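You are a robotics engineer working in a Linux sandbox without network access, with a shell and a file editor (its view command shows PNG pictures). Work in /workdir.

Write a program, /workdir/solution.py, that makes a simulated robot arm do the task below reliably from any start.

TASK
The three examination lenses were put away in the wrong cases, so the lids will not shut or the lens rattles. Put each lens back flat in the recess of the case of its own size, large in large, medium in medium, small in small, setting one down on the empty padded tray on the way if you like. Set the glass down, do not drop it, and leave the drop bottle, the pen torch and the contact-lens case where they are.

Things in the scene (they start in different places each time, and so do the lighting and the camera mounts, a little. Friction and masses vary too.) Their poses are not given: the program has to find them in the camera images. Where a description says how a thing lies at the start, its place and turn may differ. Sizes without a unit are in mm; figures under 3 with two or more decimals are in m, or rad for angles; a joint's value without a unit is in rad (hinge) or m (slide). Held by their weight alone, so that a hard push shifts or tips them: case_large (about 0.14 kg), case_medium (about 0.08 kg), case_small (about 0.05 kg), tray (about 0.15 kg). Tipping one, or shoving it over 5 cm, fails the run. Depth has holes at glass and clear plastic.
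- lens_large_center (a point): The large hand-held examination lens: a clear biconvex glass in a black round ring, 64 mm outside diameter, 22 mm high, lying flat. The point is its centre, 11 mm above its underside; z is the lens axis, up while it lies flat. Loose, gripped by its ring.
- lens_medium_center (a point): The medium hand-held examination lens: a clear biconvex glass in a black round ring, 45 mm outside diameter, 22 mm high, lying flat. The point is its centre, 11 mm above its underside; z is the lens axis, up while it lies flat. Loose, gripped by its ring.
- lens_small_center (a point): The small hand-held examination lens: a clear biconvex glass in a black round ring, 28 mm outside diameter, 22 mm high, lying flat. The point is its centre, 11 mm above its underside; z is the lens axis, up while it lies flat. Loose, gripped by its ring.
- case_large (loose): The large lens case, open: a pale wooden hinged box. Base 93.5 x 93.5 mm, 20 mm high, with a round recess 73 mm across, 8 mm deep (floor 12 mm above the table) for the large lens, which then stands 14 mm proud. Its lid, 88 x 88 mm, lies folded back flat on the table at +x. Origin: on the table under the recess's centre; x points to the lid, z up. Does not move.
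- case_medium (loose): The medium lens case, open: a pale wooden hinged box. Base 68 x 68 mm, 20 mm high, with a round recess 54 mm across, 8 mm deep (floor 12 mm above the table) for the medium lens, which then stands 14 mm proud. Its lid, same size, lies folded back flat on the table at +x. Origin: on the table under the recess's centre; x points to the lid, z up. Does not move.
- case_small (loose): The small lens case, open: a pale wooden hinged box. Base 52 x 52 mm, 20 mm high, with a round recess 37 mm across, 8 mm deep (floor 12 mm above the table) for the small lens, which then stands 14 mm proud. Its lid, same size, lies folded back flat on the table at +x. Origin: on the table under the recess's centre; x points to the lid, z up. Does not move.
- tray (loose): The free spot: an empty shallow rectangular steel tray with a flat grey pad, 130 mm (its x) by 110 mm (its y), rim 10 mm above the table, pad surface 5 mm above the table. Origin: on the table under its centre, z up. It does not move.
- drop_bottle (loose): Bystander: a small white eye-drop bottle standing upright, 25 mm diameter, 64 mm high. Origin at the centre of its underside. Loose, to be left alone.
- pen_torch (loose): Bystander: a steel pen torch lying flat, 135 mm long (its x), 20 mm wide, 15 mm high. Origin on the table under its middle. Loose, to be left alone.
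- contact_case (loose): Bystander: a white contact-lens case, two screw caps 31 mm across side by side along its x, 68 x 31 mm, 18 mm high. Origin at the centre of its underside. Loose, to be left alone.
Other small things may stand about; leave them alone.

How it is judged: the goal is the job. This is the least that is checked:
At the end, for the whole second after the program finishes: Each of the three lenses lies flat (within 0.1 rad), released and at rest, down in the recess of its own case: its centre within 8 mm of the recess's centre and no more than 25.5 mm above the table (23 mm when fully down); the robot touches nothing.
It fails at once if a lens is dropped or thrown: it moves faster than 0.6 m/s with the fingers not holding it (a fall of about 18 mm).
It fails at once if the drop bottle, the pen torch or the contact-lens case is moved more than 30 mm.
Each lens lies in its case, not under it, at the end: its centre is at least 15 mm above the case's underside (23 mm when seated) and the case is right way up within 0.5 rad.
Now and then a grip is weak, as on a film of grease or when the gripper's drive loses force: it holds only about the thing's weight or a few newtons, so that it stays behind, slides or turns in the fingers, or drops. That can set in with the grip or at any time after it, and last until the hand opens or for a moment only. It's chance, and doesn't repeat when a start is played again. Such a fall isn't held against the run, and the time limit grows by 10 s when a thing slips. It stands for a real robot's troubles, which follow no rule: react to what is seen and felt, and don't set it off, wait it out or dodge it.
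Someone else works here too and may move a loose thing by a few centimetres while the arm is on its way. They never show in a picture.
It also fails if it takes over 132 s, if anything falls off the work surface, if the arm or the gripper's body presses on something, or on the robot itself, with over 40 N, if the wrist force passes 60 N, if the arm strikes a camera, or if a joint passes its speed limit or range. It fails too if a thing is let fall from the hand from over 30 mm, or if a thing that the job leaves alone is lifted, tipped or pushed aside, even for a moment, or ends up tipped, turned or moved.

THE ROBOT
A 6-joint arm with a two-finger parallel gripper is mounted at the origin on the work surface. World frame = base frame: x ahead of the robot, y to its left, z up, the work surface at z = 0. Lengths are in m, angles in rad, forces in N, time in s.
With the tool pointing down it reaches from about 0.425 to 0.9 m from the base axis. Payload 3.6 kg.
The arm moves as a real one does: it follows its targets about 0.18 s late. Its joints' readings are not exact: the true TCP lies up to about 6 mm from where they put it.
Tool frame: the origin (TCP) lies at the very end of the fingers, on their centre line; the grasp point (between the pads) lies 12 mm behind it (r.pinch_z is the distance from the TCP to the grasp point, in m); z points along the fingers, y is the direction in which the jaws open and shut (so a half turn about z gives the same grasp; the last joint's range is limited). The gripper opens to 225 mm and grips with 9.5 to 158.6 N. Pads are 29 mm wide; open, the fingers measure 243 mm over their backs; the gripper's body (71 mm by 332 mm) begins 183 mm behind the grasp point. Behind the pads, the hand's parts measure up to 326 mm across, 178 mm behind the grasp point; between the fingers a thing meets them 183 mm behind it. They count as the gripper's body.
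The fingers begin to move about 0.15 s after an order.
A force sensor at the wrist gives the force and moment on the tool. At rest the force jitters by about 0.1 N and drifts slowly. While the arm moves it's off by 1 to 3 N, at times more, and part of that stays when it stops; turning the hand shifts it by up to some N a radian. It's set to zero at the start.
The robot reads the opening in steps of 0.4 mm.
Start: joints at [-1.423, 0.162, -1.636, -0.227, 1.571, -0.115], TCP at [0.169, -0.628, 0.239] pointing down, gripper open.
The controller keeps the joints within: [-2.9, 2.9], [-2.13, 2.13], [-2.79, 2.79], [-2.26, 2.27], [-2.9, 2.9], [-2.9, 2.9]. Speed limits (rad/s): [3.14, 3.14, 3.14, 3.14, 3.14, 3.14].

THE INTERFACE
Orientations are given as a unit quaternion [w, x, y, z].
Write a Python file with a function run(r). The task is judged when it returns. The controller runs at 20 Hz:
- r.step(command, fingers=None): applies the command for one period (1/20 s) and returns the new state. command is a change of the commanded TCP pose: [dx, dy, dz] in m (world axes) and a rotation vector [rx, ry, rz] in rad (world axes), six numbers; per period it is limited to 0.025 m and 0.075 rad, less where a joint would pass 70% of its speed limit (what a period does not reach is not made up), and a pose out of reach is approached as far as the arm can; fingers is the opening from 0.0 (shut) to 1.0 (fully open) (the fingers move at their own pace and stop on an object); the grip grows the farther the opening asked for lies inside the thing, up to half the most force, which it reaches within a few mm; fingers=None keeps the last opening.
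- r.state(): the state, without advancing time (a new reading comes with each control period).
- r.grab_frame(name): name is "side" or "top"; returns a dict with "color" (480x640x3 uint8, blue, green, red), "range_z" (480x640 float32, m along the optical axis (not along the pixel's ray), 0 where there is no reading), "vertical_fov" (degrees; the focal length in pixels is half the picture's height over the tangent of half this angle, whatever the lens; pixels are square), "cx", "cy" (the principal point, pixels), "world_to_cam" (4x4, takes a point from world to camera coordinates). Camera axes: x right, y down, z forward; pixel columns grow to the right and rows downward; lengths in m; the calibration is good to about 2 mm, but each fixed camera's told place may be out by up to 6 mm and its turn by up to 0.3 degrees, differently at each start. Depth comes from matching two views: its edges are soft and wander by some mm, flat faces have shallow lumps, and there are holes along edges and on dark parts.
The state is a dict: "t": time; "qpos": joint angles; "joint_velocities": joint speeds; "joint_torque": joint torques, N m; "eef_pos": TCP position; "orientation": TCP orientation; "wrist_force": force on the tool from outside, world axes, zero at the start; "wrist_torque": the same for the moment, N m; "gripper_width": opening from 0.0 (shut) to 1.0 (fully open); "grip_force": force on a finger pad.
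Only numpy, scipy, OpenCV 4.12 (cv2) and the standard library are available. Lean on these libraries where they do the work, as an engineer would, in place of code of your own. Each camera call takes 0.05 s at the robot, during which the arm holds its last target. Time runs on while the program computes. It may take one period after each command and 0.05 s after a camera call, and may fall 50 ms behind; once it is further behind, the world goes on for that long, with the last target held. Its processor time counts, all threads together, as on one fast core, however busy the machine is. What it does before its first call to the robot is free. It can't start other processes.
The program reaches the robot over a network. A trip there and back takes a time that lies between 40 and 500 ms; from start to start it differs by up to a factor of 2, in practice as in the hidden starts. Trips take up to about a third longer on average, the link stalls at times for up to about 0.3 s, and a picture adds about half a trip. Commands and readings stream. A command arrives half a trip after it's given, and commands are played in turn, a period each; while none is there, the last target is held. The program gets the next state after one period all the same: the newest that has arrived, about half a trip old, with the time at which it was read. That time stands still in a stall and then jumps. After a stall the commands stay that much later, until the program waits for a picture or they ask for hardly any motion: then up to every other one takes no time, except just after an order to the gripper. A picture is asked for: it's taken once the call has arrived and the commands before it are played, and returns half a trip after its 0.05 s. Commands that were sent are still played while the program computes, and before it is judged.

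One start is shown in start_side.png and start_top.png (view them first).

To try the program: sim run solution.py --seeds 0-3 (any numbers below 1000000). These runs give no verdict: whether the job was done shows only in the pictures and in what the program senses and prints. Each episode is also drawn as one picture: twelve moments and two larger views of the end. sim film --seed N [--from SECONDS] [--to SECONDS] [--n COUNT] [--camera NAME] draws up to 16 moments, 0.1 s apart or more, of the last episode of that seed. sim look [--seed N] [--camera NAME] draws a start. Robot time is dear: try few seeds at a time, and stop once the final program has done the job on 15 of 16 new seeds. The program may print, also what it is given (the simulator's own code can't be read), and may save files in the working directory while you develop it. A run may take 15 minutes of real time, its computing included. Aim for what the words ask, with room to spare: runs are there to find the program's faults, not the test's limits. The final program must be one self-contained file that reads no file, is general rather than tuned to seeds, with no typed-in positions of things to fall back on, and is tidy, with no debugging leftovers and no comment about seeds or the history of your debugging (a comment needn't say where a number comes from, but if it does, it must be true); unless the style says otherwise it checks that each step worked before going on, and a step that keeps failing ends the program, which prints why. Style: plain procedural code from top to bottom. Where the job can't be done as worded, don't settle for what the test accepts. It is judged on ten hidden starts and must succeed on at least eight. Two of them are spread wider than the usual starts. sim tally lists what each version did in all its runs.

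View /workdir/start_side.png

View /workdir/start_top.png

```bash
cd /workdir; ls -la; sim --help; sim run --help; nproc; python3 -c "import cv2,scipy,numpy;print(cv2.__version__,scipy.__version__,numpy.__version__)"
```

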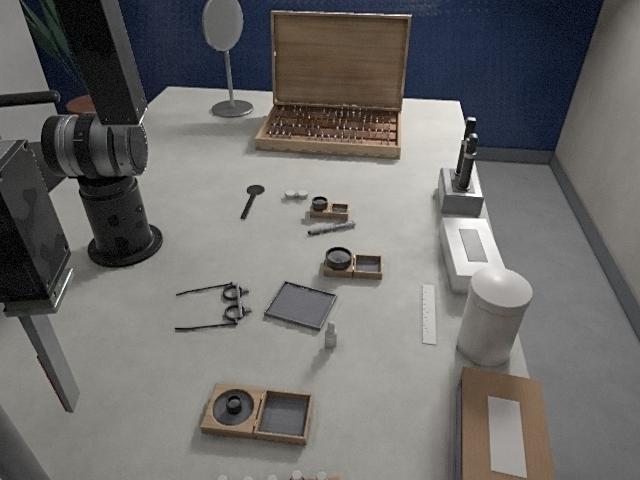

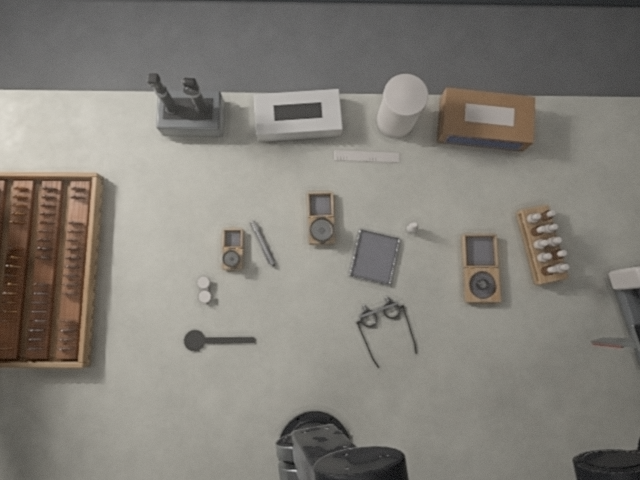

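```text
total 800
drwxr-xr-x  3 agent agent   4096 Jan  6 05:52 .
drwxr-xr-x 23 root  root    4096 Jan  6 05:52 ..
drwxr-xr-x  2 agent agent   4096 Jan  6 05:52 pics
-rw-r--r--  1 agent agent 430306 Jan  1  1970 start_side.png
-rw-r--r--  1 agent agent 370000 Jan  1  1970 start_top.png
usage: sim [-h] {run,look,film,tally} ...

positional arguments:
  {run,look,film,tally}

options:
  -h, --help            show this help message and exit
usage: sim run [-h] [--seeds SEEDS] [--film] program

positional arguments:
  program

options:
  -h, --help     show this help message and exit
  --seeds SEEDS
  --film
4
4.12.0 1.16.1 2.3.5
```

```bash
cd /workdir; mkdir -p data; cat > cap.py <<'E'
import pickle, os, time, numpy as np
def run(r):
    s=r.state(); print(s, r.pinch_z, [a for a in dir(r) if not a.startswith('_')])
    fr={'state':s,'top':[],'side':[]}
    for i in range(4):
        for n in('top','side'):
            fr[n].append(r.grab_frame(n)); print(n,r.state()['t'])
    k=len(os.listdir('data'))
    pickle.dump(fr,open(f'data/c{k}_{os.getpid()}.pkl','wb'))
    for n in('top','side'):
        f=fr[n][0]; print({k:v for k,v in f.items() if k not in('color','range_z')})
E
sim run cap.py --seeds 0-1; ls data pics; sim look --help; sim film --help
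```

```text
seed 0: ran (2.68 s)
  peaks (forces smoothed over 0.04 s; joint_speed as a share of its limit): {'wrist_N': 0.27, 'joint_speed': 0.0}
  printed:
    {'t': 0.0, 'qpos': array([-1.42330258,  0.16184182, -1.63630502, -0.22642415,  1.57079713,
           -0.11530566]), 'joint_velocities': array([ 0.00085855, -0.00040161, -0.00131331, -0.00061919, -0.00104292,
            0.0002542 ]), 'joint_torque': array([ 3.47604144e-03, -5.11057035e+01,  4.08013918e+01, -1.10791124e+01,
            2.05622020e-02,  1.49637650e-03]), 'eef_pos': array([ 0.16882693, -0.62740787,  0.23802739]), 'orientation': array([-3.22494212e-04,  7.93657542e-01, -6.08364604e-01, -3.32468377e-04]), 'wrist_force': array([0., 0., 0.]), 'wrist_torque': array([-4.15078871e-05, -5.84029232e-04,  3.53285356e-04]), 'grip_force': 0.0, 'gripper_width': 0.9994396513386107} 0.0115 ['MotionError', 'grab_frame', 'pinch_z', 'state', 'step']
    top 0.125
    side 0.2667
    top 0.475
    side 0.625
    top 0.8083
    side 0.95
    top 1.1417
    side 1.3333
    {'vertical_fov': 51.80727426381155, 'cx': 318.8394612787382, 'cy': 239.58931747062294, 'world_to_cam': array([[-0.00730917, -0.99997222,  0.00146419, -0.01318608],
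           [-0.98638716,  0.00696931, -0.16429182,  0.52516157],
           [ 0.16427705, -0.00264509, -0.98641069,  1.20971789],
           [ 0.        ,  0.        ,  0.        ,  1.        ]])}
    {'vertical_fov': 52.92089617060294, 'cx': 319.3071656137765, 'cy': 239.25030301131721, 'world_to_cam': array([[ 0.99141583,  0.13052554,  0.007598  , -0.51886736],
           [ 0.08566917, -0.6046089 , -0.79190206, -0.01313054],
           [-0.09876962,  0.78575515, -0.61060086,  1.23191172],
           [ 0.        ,  0.        ,  0.        ,  1.        ]])}
seed 1: ran (2.25 s)
  peaks (forces smoothed over 0.04 s; joint_speed as a share of its limit): {'wrist_N': 0.27, 'joint_speed': 0.0}
  printed:
    {'t': 0.0, 'qpos': array([-1.42329988,  0.1618443 , -1.6363088 , -0.22642684,  1.57079789,
           -0.11529851]), 'joint_velocities': array([-6.67435301e-05,  2.50656177e-04, -1.11596060e-03, -1.17989598e-04,
            1.53188960e-03,  1.42170720e-03]), 'joint_torque': array([ 4.34656777e-03, -5.11109676e+01,  4.08033787e+01, -1.10785163e+01,
            2.49982104e-02,  3.62892791e-03]), 'eef_pos': array([ 0.1688288 , -0.62740656,  0.23802427]), 'orientation': array([-3.24004857e-04,  7.93656188e-01, -6.08366370e-01, -3.33482514e-04]), 'wrist_force': array([0., 0., 0.]), 'wrist_torque': array([0.00676923, 0.00451256, 0.00255072]), 'grip_force': 0.0, 'gripper_width': 0.9994396513386107} 0.0115 ['MotionError', 'grab_frame', 'pinch_z', 'state', 'step']
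    top 0.0917
    side 0.2083
    top 0.3417
    side 0.4583
    top 0.5917
    side 0.7083
    top 0.8167
    side 0.9333
    {'vertical_fov': 51.80727426381155, 'cx': 318.8394612787382, 'cy': 239.58931747062294, 'world_to_cam': array([[-1.98961148e-02, -9.99791506e-01, -4.59231084e-03,
             8.90249919e-03],
           [-9.84897619e-01,  2.03894569e-02, -1.71932982e-01,
             5.20810309e-01],
           [ 1.71990770e-01,  1.10215766e-03, -9.85097945e-01,
             1.22937193e+00],
           [ 0.00000000e+00,  0.00000000e+00,  0.00000000e+00,
             1.00000000e+00]])}
    {'vertical_fov': 52.92089617060294, 'cx': 319.3071656137765, 'cy': 239.25030301131721, 'world_to_cam': array([[ 0.99382894,  0.10865624, -0.02231291, -0.5187651 ],
           [ 0.05010043, -0.6191719 , -0.7836556 ,  0.01035131],
           [-0.0989646 ,  0.77770173, -0.62079467,  1.23008827],
           [ 0.        ,  0.        ,  0.        ,  1.        ]])}
2 run
data:
c0_877.pkl
c1_878.pkl

pics:
usage: sim look [-h] [--seed SEED] [--camera CAMERA]

options:
  -h, --help       show this help message and exit
  --seed SEED
  --camera CAMERA
usage: sim film [-h] [--seed SEED] [--from START] [--to STOP] [--n N]
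                [--camera CAMERA]

options:
  -h, --help       show this help message and exit
  --seed SEED
  --from START
  --to STOP
  --n N
  --camera CAMERA
```

```bash
cd /workdir; cat > cap.py <<'E'
import pickle, os
def run(r):
    fr={'top':[],'side':[]}
    for i in range(4):
        for n in('top','side'):
            fr[n].append(r.grab_frame(n))
    k=len(os.listdir('data'))
    pickle.dump(fr,open(f'data/c{k}_{os.getpid()}.pkl','wb')); print(k, r.state()['t'])
E
for s in 2 3 4 5 6 7 8 9 10 11; do sim run cap.py --seeds $s | tail -2|head -1; done; ls data
cat > v.py <<'E'
import pickle,glob,cv2,numpy as np
def load(k): return pickle.load(open(glob.glob(f'data/c{k}_*')[0],'rb'))
if __name__=='__main__':
  for n in('top','side'):
    ims=[load(k)[n][0]['color'] for k in range(12)]
    cv2.imwrite(f'pics/all_{n}.png',np.vstack([np.hstack(ims[i:i+3]) for i in range(0,12,3)]))
E
python3 v.py
```

View /workdir/pics/all_top.png

View /workdir/pics/all_side.png

```text
    2 1.0417
    3 0.95
    4 0.9417
    5 1.4917
    6 1.3667
    7 1.1917
    8 0.9083
    9 1.1667
    10 0.9083
    11 1.0083
c0_877.pkl
c10_4434.pkl
c11_4788.pkl
c1_878.pkl
c2_1601.pkl
c3_1956.pkl
c4_2310.pkl
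c5_2664.pkl
c6_3018.pkl
c7_3372.pkl
c8_3726.pkl
c9_4080.pkl
```

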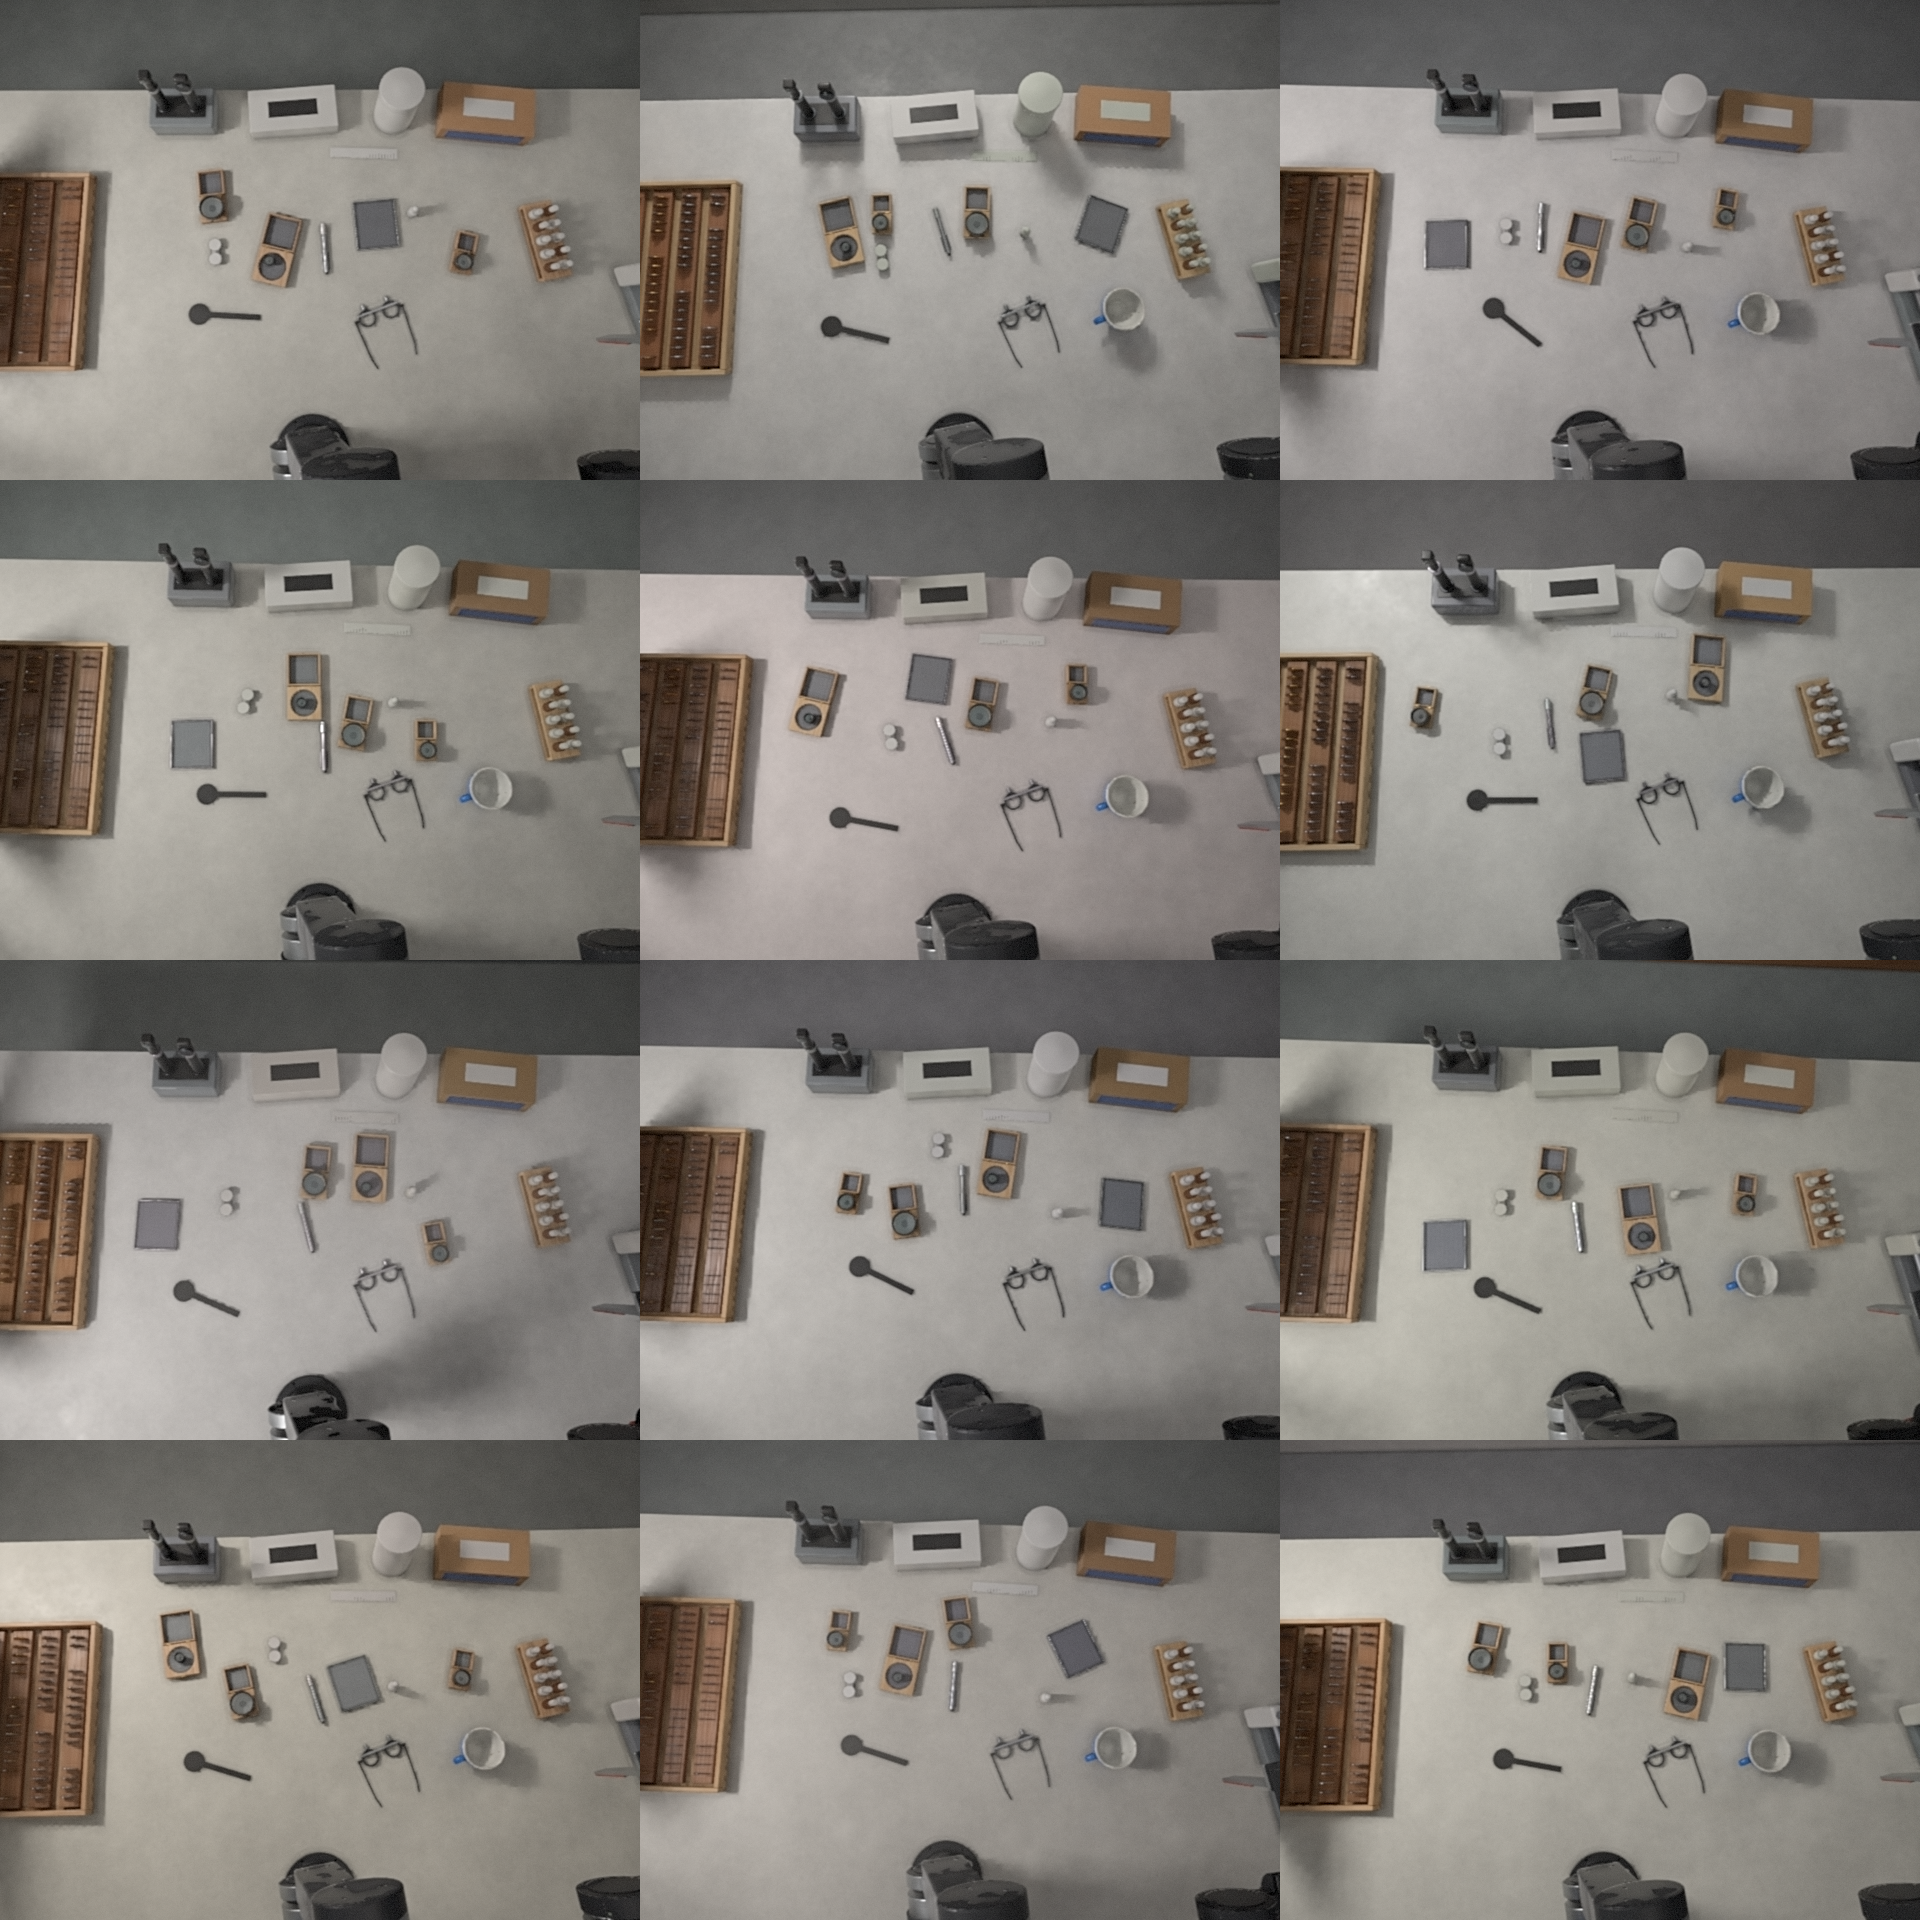

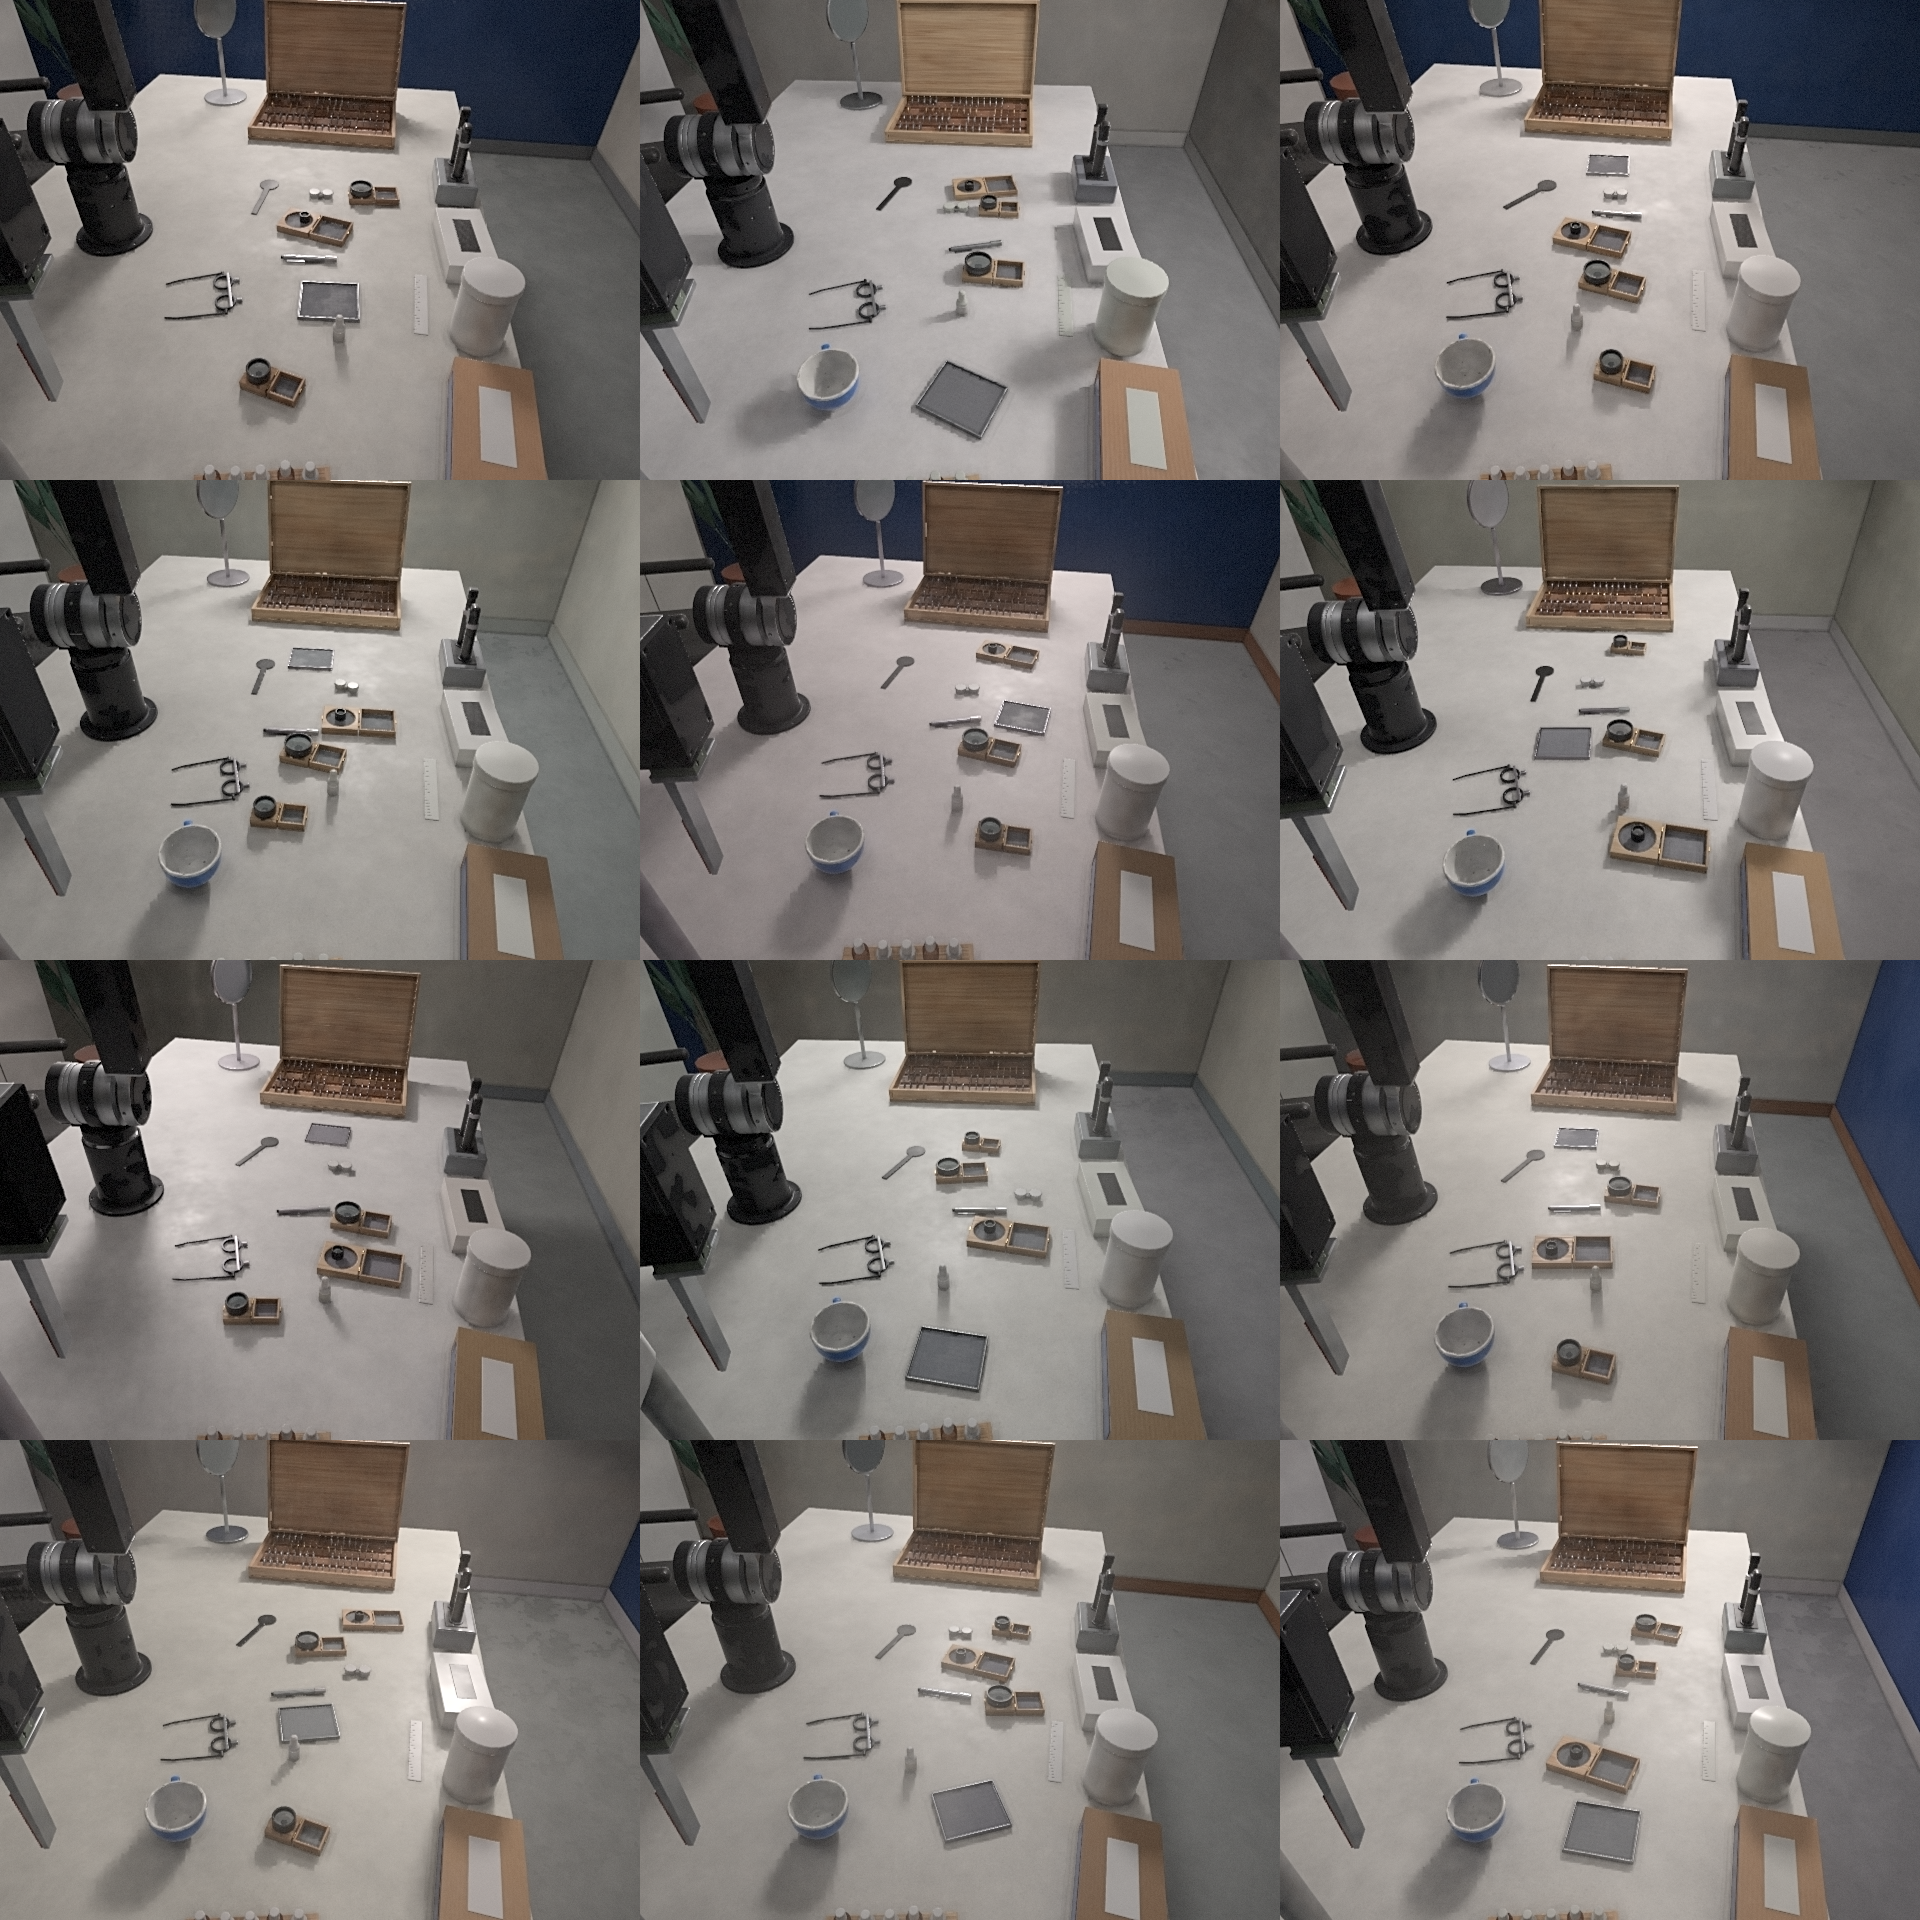

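```bash
cd /workdir; cat > z.py <<'E'
from v import *
def ortho(f,z,img,x0=0.35,x1=0.85,y0=-0.5,y1=0.5,res=0.0006):
    xs=np.arange(x1,x0,-res); ys=np.arange(y1,y0,-res)
    X,Y=np.meshgrid(xs,ys,indexing='ij'); T=f['world_to_cam']; F=240/np.tan(np.radians(f['vertical_fov'])/2)
    P=np.stack([X,Y,X*0+z],-1)@T[:3,:3].T+T[:3,3]
    return cv2.remap(img,(P[...,0]/P[...,2]*F+f['cx']).astype('f'),(P[...,1]/P[...,2]*F+f['cy']).astype('f'),cv2.INTER_CUBIC)
def cloud(f):
    F=240/np.tan(np.radians(f['vertical_fov'])/2);v,u=np.mgrid[:480,:640];d=f['range_z']
    P=np.stack([(u-f['cx'])/F*d,(v-f['cy'])/F*d,d],-1);T=np.linalg.inv(f['world_to_cam'])
    W=P@T[:3,:3].T+T[:3,3];W[d==0]=np.nan;return W
if __name__=='__main__':
  import sys
  d=load(int(sys.argv[1])); out=[]
  for n in('top','side'):
    f=d[n][0]; print(np.linalg.inv(f['world_to_cam'])[:3,3])
    img=np.mean([g['color'] for g in d[n]],0).astype('u1')
    out.append(ortho(f,0.02,img))
  cv2.imwrite('pics/z.png',np.vstack(out)); out=[]
  for n in('top','side'):
    f=d[n][0]
    h=cloud(f)[...,2]; c=cv2.applyColorMap(np.clip(np.nan_to_num(h)*4000+40,0,255).astype('u1'),cv2.COLORMAP_TURBO);c[np.isnan(h)]=0
    out.append(ortho(f,0.02,c))
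    print(np.nanstd(np.array([cloud(g)[...,2] for g in d[n]])[:,250:300,250:330],0).mean(), np.std([g['color'][250:300,250:330] for g in d[n]],0).mean())
  cv2.imwrite('pics/zd.png',np.vstack(out))
E
python3 z.py 0
```

View /workdir/pics/z.png

View /workdir/pics/zd.png

```text
[ 0.31918736 -0.01364591  1.27957772]
[ 0.63721365 -0.90819437  0.74575061]
nan 1.2379077255046178
0.001729237094299754 1.1421438470228804
numpy/lib/_nanfunctions_impl.py:2015: RuntimeWarning: Degrees of freedom <= 0 for slice.
  var = nanvar(a, axis=axis, dtype=dtype, out=out, ddof=ddof,
```

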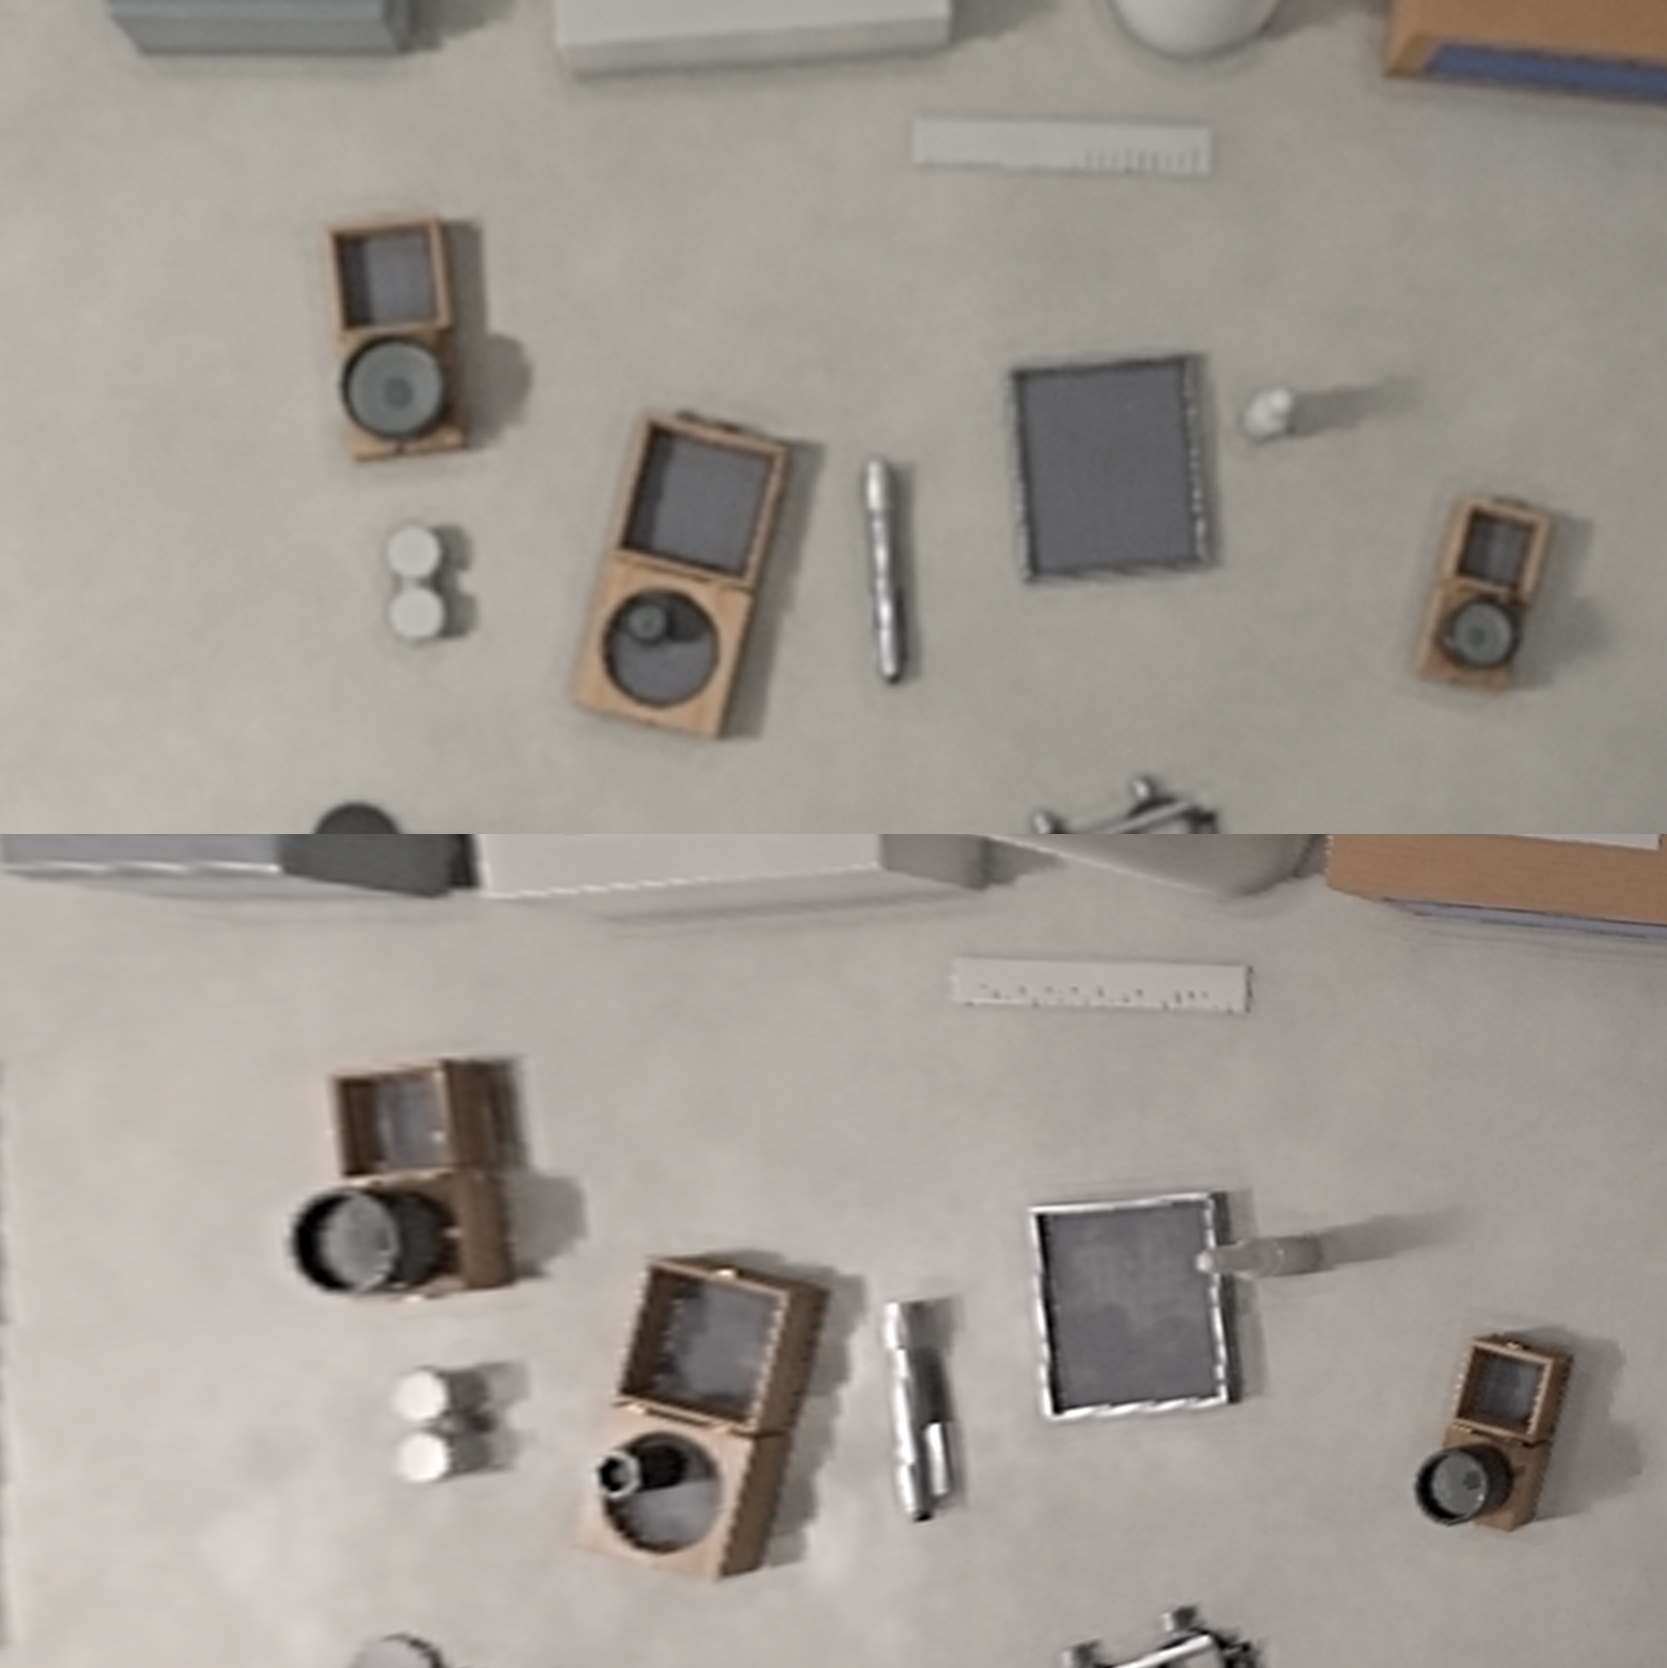

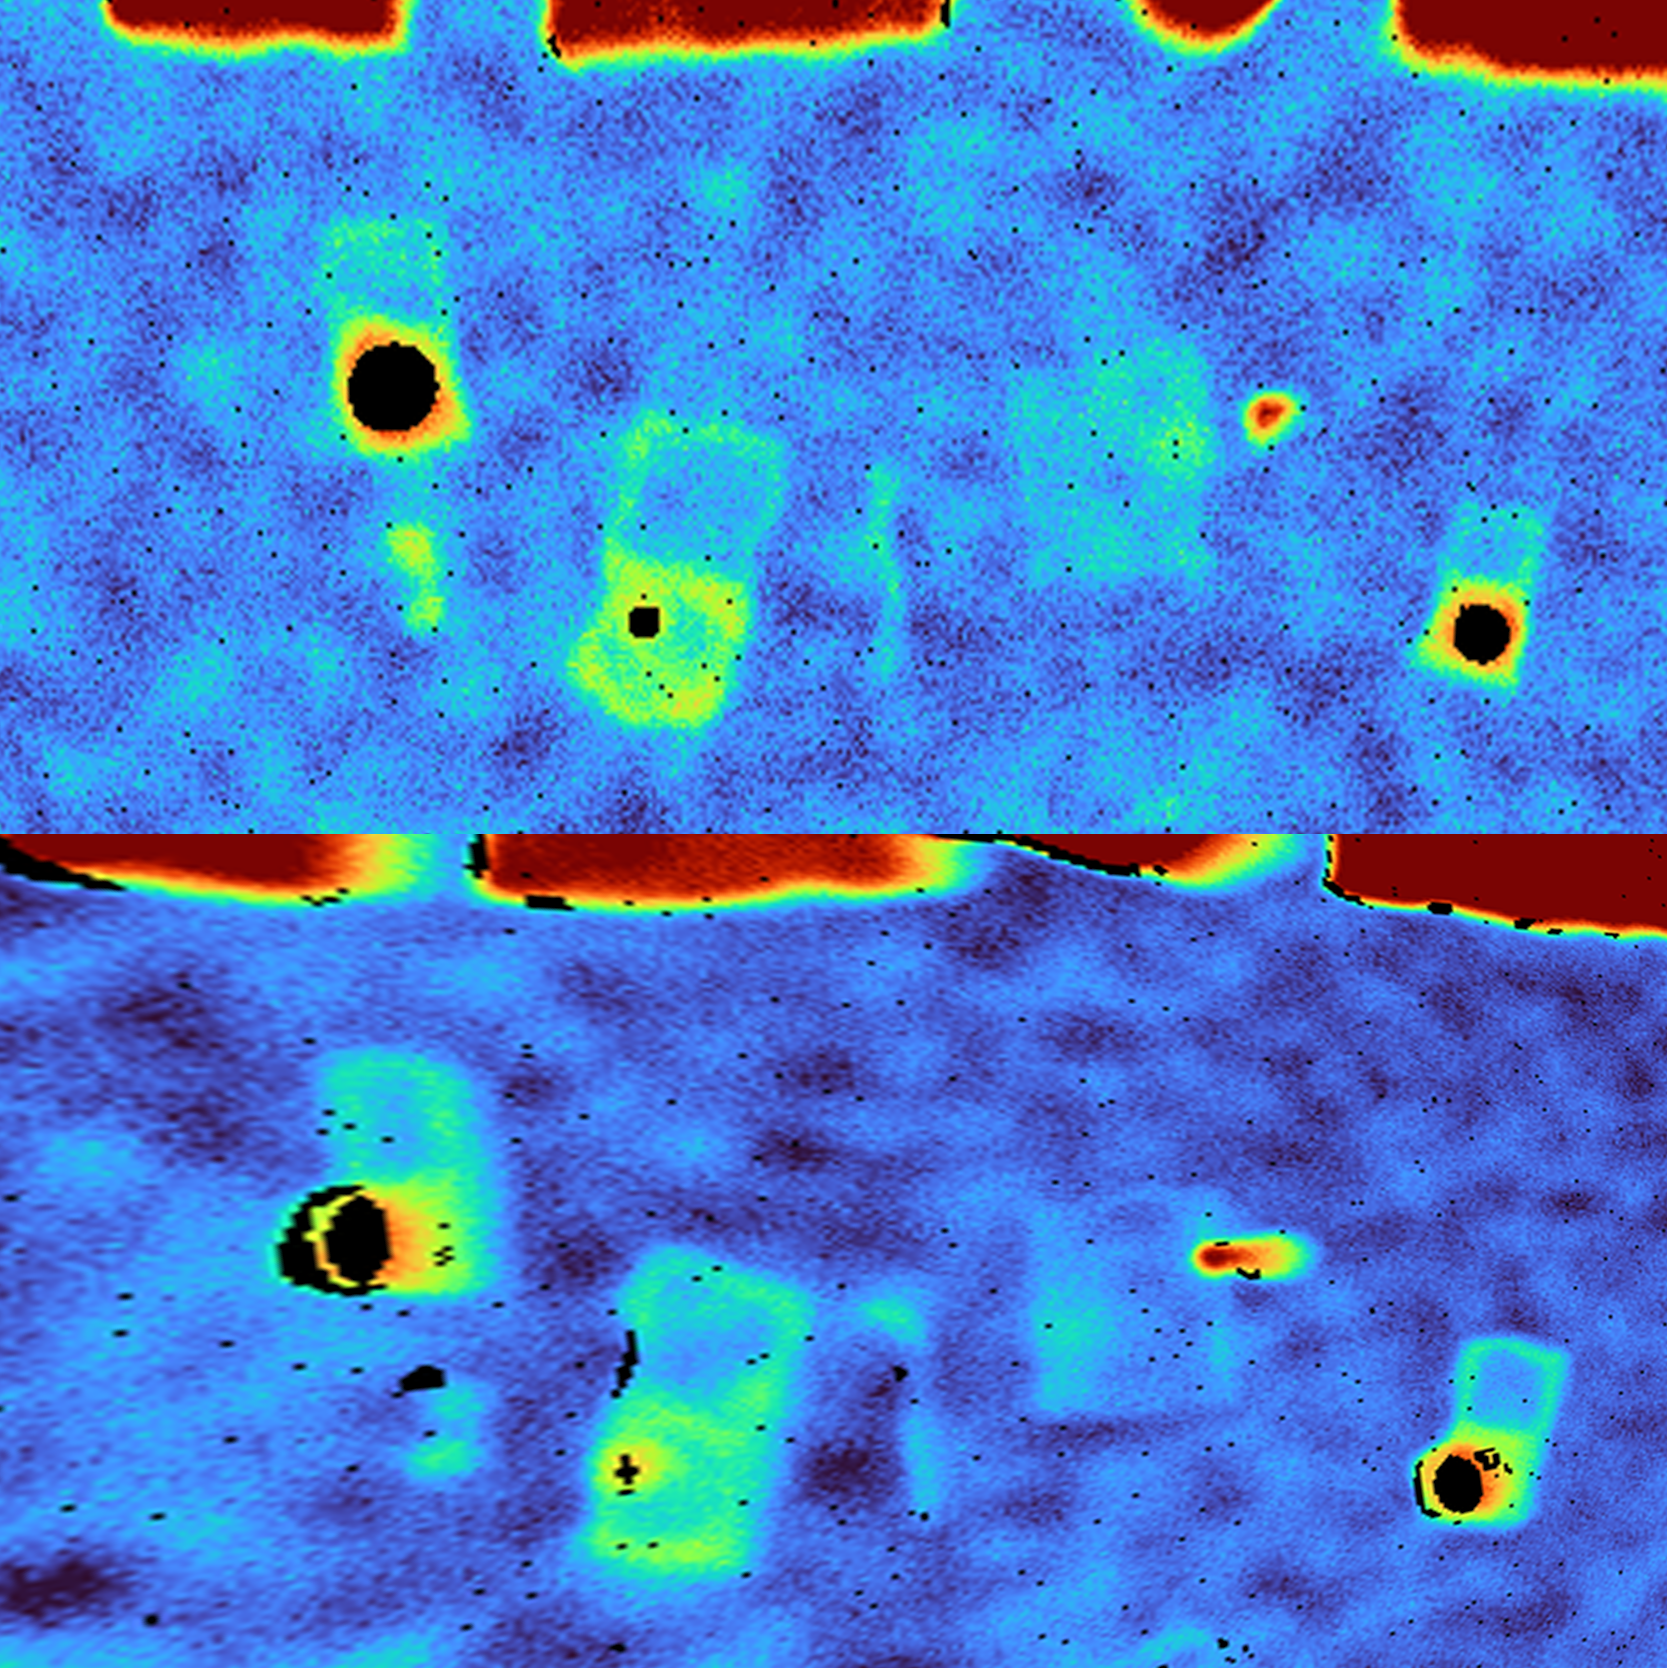

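```bash
cd /workdir; mkdir -p ex; cat > holes.py <<'E'
from z import *
for k in range(12):
    d=load(k); f=d['top'][0]
    m=np.mean([g['range_z']==0 for g in d['top']],0)>0.7
    n,l,st,c=cv2.connectedComponentsWithStats(cv2.morphologyEx(m.astype('u1'),cv2.MORPH_OPEN,np.ones((3,3))))
    F=240/np.tan(np.radians(f['vertical_fov'])/2);T=np.linalg.inv(f['world_to_cam']);o=[]
    for i in range(1,n):
        r=T[:3,:3]@[(c[i,0]-f['cx'])/F,(c[i,1]-f['cy'])/F,1]; s=(0.04-T[2,3])/r[2]; p=T[:3,3]+s*r
        if .4<p[0]<.8 and abs(p[1])<.5:o.append((np.round(p[:2],3).tolist(),round(2e3*np.sqrt(st[i,4]/np.pi)*s/F,1)))
    W=cloud(f);ok=(W[...,0]>.75)&(W[...,0]<1)&(abs(W[...,1])<.6)
    print(k,o,[ (np.round(W[ok&(W[...,2]>h)][:,0].min(),3)) for h in(.05,.1,.14)],np.nanmax(W[ok][:,2]).round(3))
E
python3 holes.py 2>&1 | sed 's/np.float64//g'
cat > ex1.py <<'E'
import pickle, numpy as np
from scipy.spatial.transform import Rotation as R
def run(r):
    s=r.state(); pos=s['eef_pos'].copy(); q=s['orientation']; rot=R.from_quat(q,scalar_first=True)
    log=[];fr=[]
    def go(p,yaw,g=None,v=0.3):
        nonlocal pos,rot
        t=R.from_matrix(np.array([[np.sin(yaw),np.cos(yaw),0],[-np.cos(yaw),np.sin(yaw),0],[0,0,1.]]).T@np.eye(3)) if 0 else R.from_matrix(np.column_stack([[-np.sin(yaw),np.cos(yaw),0],[np.cos(yaw),np.sin(yaw),0],[0,0,-1]]))
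        rv=(t*rot.inv()).as_rotvec(); d=np.array(p)-pos
        n=int(max(np.linalg.norm(d)/v,np.linalg.norm(rv)/0.9)*20*1.5)+4
        u=np.linspace(0,1,n+1);w=np.diff(u*u*(3-2*u))
        for a in w: log.append(r.step(np.r_[d*a,rv*a],g))
        pos=np.array(p,float);rot=t
        for i in range(12): log.append(r.step(np.zeros(6)))
        s=r.state();print(round(s['t'],2),(s['eef_pos']-pos).round(4),s['qpos'].round(2),s['wrist_force'].round(2),s['gripper_width'])
    def snap(): fr.append((r.grab_frame('top'),r.grab_frame('side'),r.state()))
    go([.55,-.36,.2],np.pi,0.35)
    for p in P:
        go([*p,.07],np.pi);snap()
        go([*p,.07],np.pi*1.5);snap()
        go([*p,.15],np.pi*1.25)
    pickle.dump((fr,log),open('ex/e1.pkl','wb'))
P=[(.47,-.39),(.476,.11),(.62,.265)]
E
sim run ex1.py --seeds 0
```

```text
0 [([0.613, 0.261], (52.0)), ([0.468, -0.383], (33.6)), ([0.474, 0.112], (19.3))] [(0.787), (0.816), (0.816)] 0.236
1 [([0.565, -0.048], (52.7)), ([0.574, 0.205], (33.3)), ([0.511, 0.294], (18.0))] [(0.782), (0.815), (0.815)] 0.231
2 [([0.599, -0.349], (33.1)), ([0.544, -0.113], (53.2)), ([0.467, 0.046], (19.3))] [(0.789), (0.825), (0.825)] 0.241
3 [([0.567, -0.187], (10.2)), ([0.551, 0.057], (18.8)), ([0.469, -0.08], (53.9)), ([0.434, -0.271], (35.0))] [(0.785), (0.818), (0.818)] 0.233
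4 [([0.603, -0.309], (33.4)), ([0.538, -0.05], (53.3)), ([0.527, 0.396], (17.4))] [(0.777), (0.814), (0.814)] 0.226
5 [([0.612, -0.291], (17.2)), ([0.56, 0.006], (53.4)), ([0.532, 0.447], (32.9))] [(0.786), (0.816), (0.817)] 0.229
6 [([0.571, -0.006], (53.2)), ([0.565, -0.139], (19.5))] [(0.785), (0.81), (0.81)] 0.234
7 [([0.58, -0.076], (18.4)), ([0.509, 0.299], (34.0)), ([0.457, 0.146], (53.4))] [(0.782), (0.813), (0.813)] 0.24
8 [([0.56, 0.106], (53.5)), ([0.524, -0.404], (33.2)), ([0.432, -0.137], (19.3))] [(0.783), (0.814), (0.814)] 0.24
9 [([0.605, 0.356], (17.2)), ([0.53, -0.381], (33.5)), ([0.478, 0.192], (53.4))] [(0.786), (0.821), (0.821)] 0.237
10 [([0.624, -0.019], (53.0)), ([0.603, 0.308], (33.1)), ([0.506, 0.141], (19.6))] [(0.776), (0.809), (0.809)] 0.232
11 [([0.58, 0.32], (51.9)), ([0.545, 0.117], (34.2)), ([0.473, -0.21], (19.1))] [(0.779), (0.805), (0.805)] 0.238
seed 0: ran (30.22 s)
  peaks (forces smoothed over 0.04 s; joint_speed as a share of its limit): {'wrist_N': 4.36, 'joint_speed': 0.31}
  printed:
    3.05 [ 0.0001 -0.0001  0.0005] [-0.69  0.2  -1.7  -0.33  1.57  0.88] [ 0.21 -0.01  0.01] 0.3496442230721338
    4.62 [ 0.0007 -0.0005  0.0011] [-0.81  0.27 -2.05 -0.75  1.57  0.76] [-0.23 -0.19  0.14] 0.3496442230721338
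    8.38 [-0.0003 -0.0007  0.0004] [-0.82  0.27 -2.06 -0.76  1.57 -0.82] [-0.6  -0.26  0.02] 0.3496442230721338
    10.91 [-0.0001 -0.0001 -0.0001] [-0.82  0.15 -1.93 -0.51  1.57 -0.03] [-0.15  0.17  0.23] 0.3496442230721338
    14.21 [-0.0006 -0.0003  0.0002] [ 0.07  0.01 -2.37 -0.82  1.57  1.64] [-0.02  0.1   0.41] 0.3496442230721338
    17.96 [ 0.001  -0.0002  0.0011] [ 0.07  0.01 -2.37 -0.82  1.57  0.07] [-1.05 -0.19 -0.4 ] 0.3496442230721338
    20.4 [-0.0004 -0.0003 -0.0002] [ 0.07 -0.14 -2.22 -0.51  1.57  0.86] [-0.5  -0.19  0.2 ] 0.3496442230721338
    22.5 [-0.     -0.0006  0.0008] [ 0.29  0.39 -1.87 -0.69  1.57  1.86] [0.11 0.27 0.17] 0.3496442230721338
    26.26 [0.001  0.0003 0.0012] [ 0.29  0.39 -1.87 -0.69  1.57  0.29] [-0.7  -0.38  0.22] 0.3496442230721338
    28.74 [-0.0006 -0.0002 -0.0004] [ 0.29  0.29 -1.75 -0.46  1.57  1.08] [-0.56  0.44  0.25] 0.3496442230721338
seed 0 drawn, picture: /workdir/pics/film_13_0.png
1 run
```

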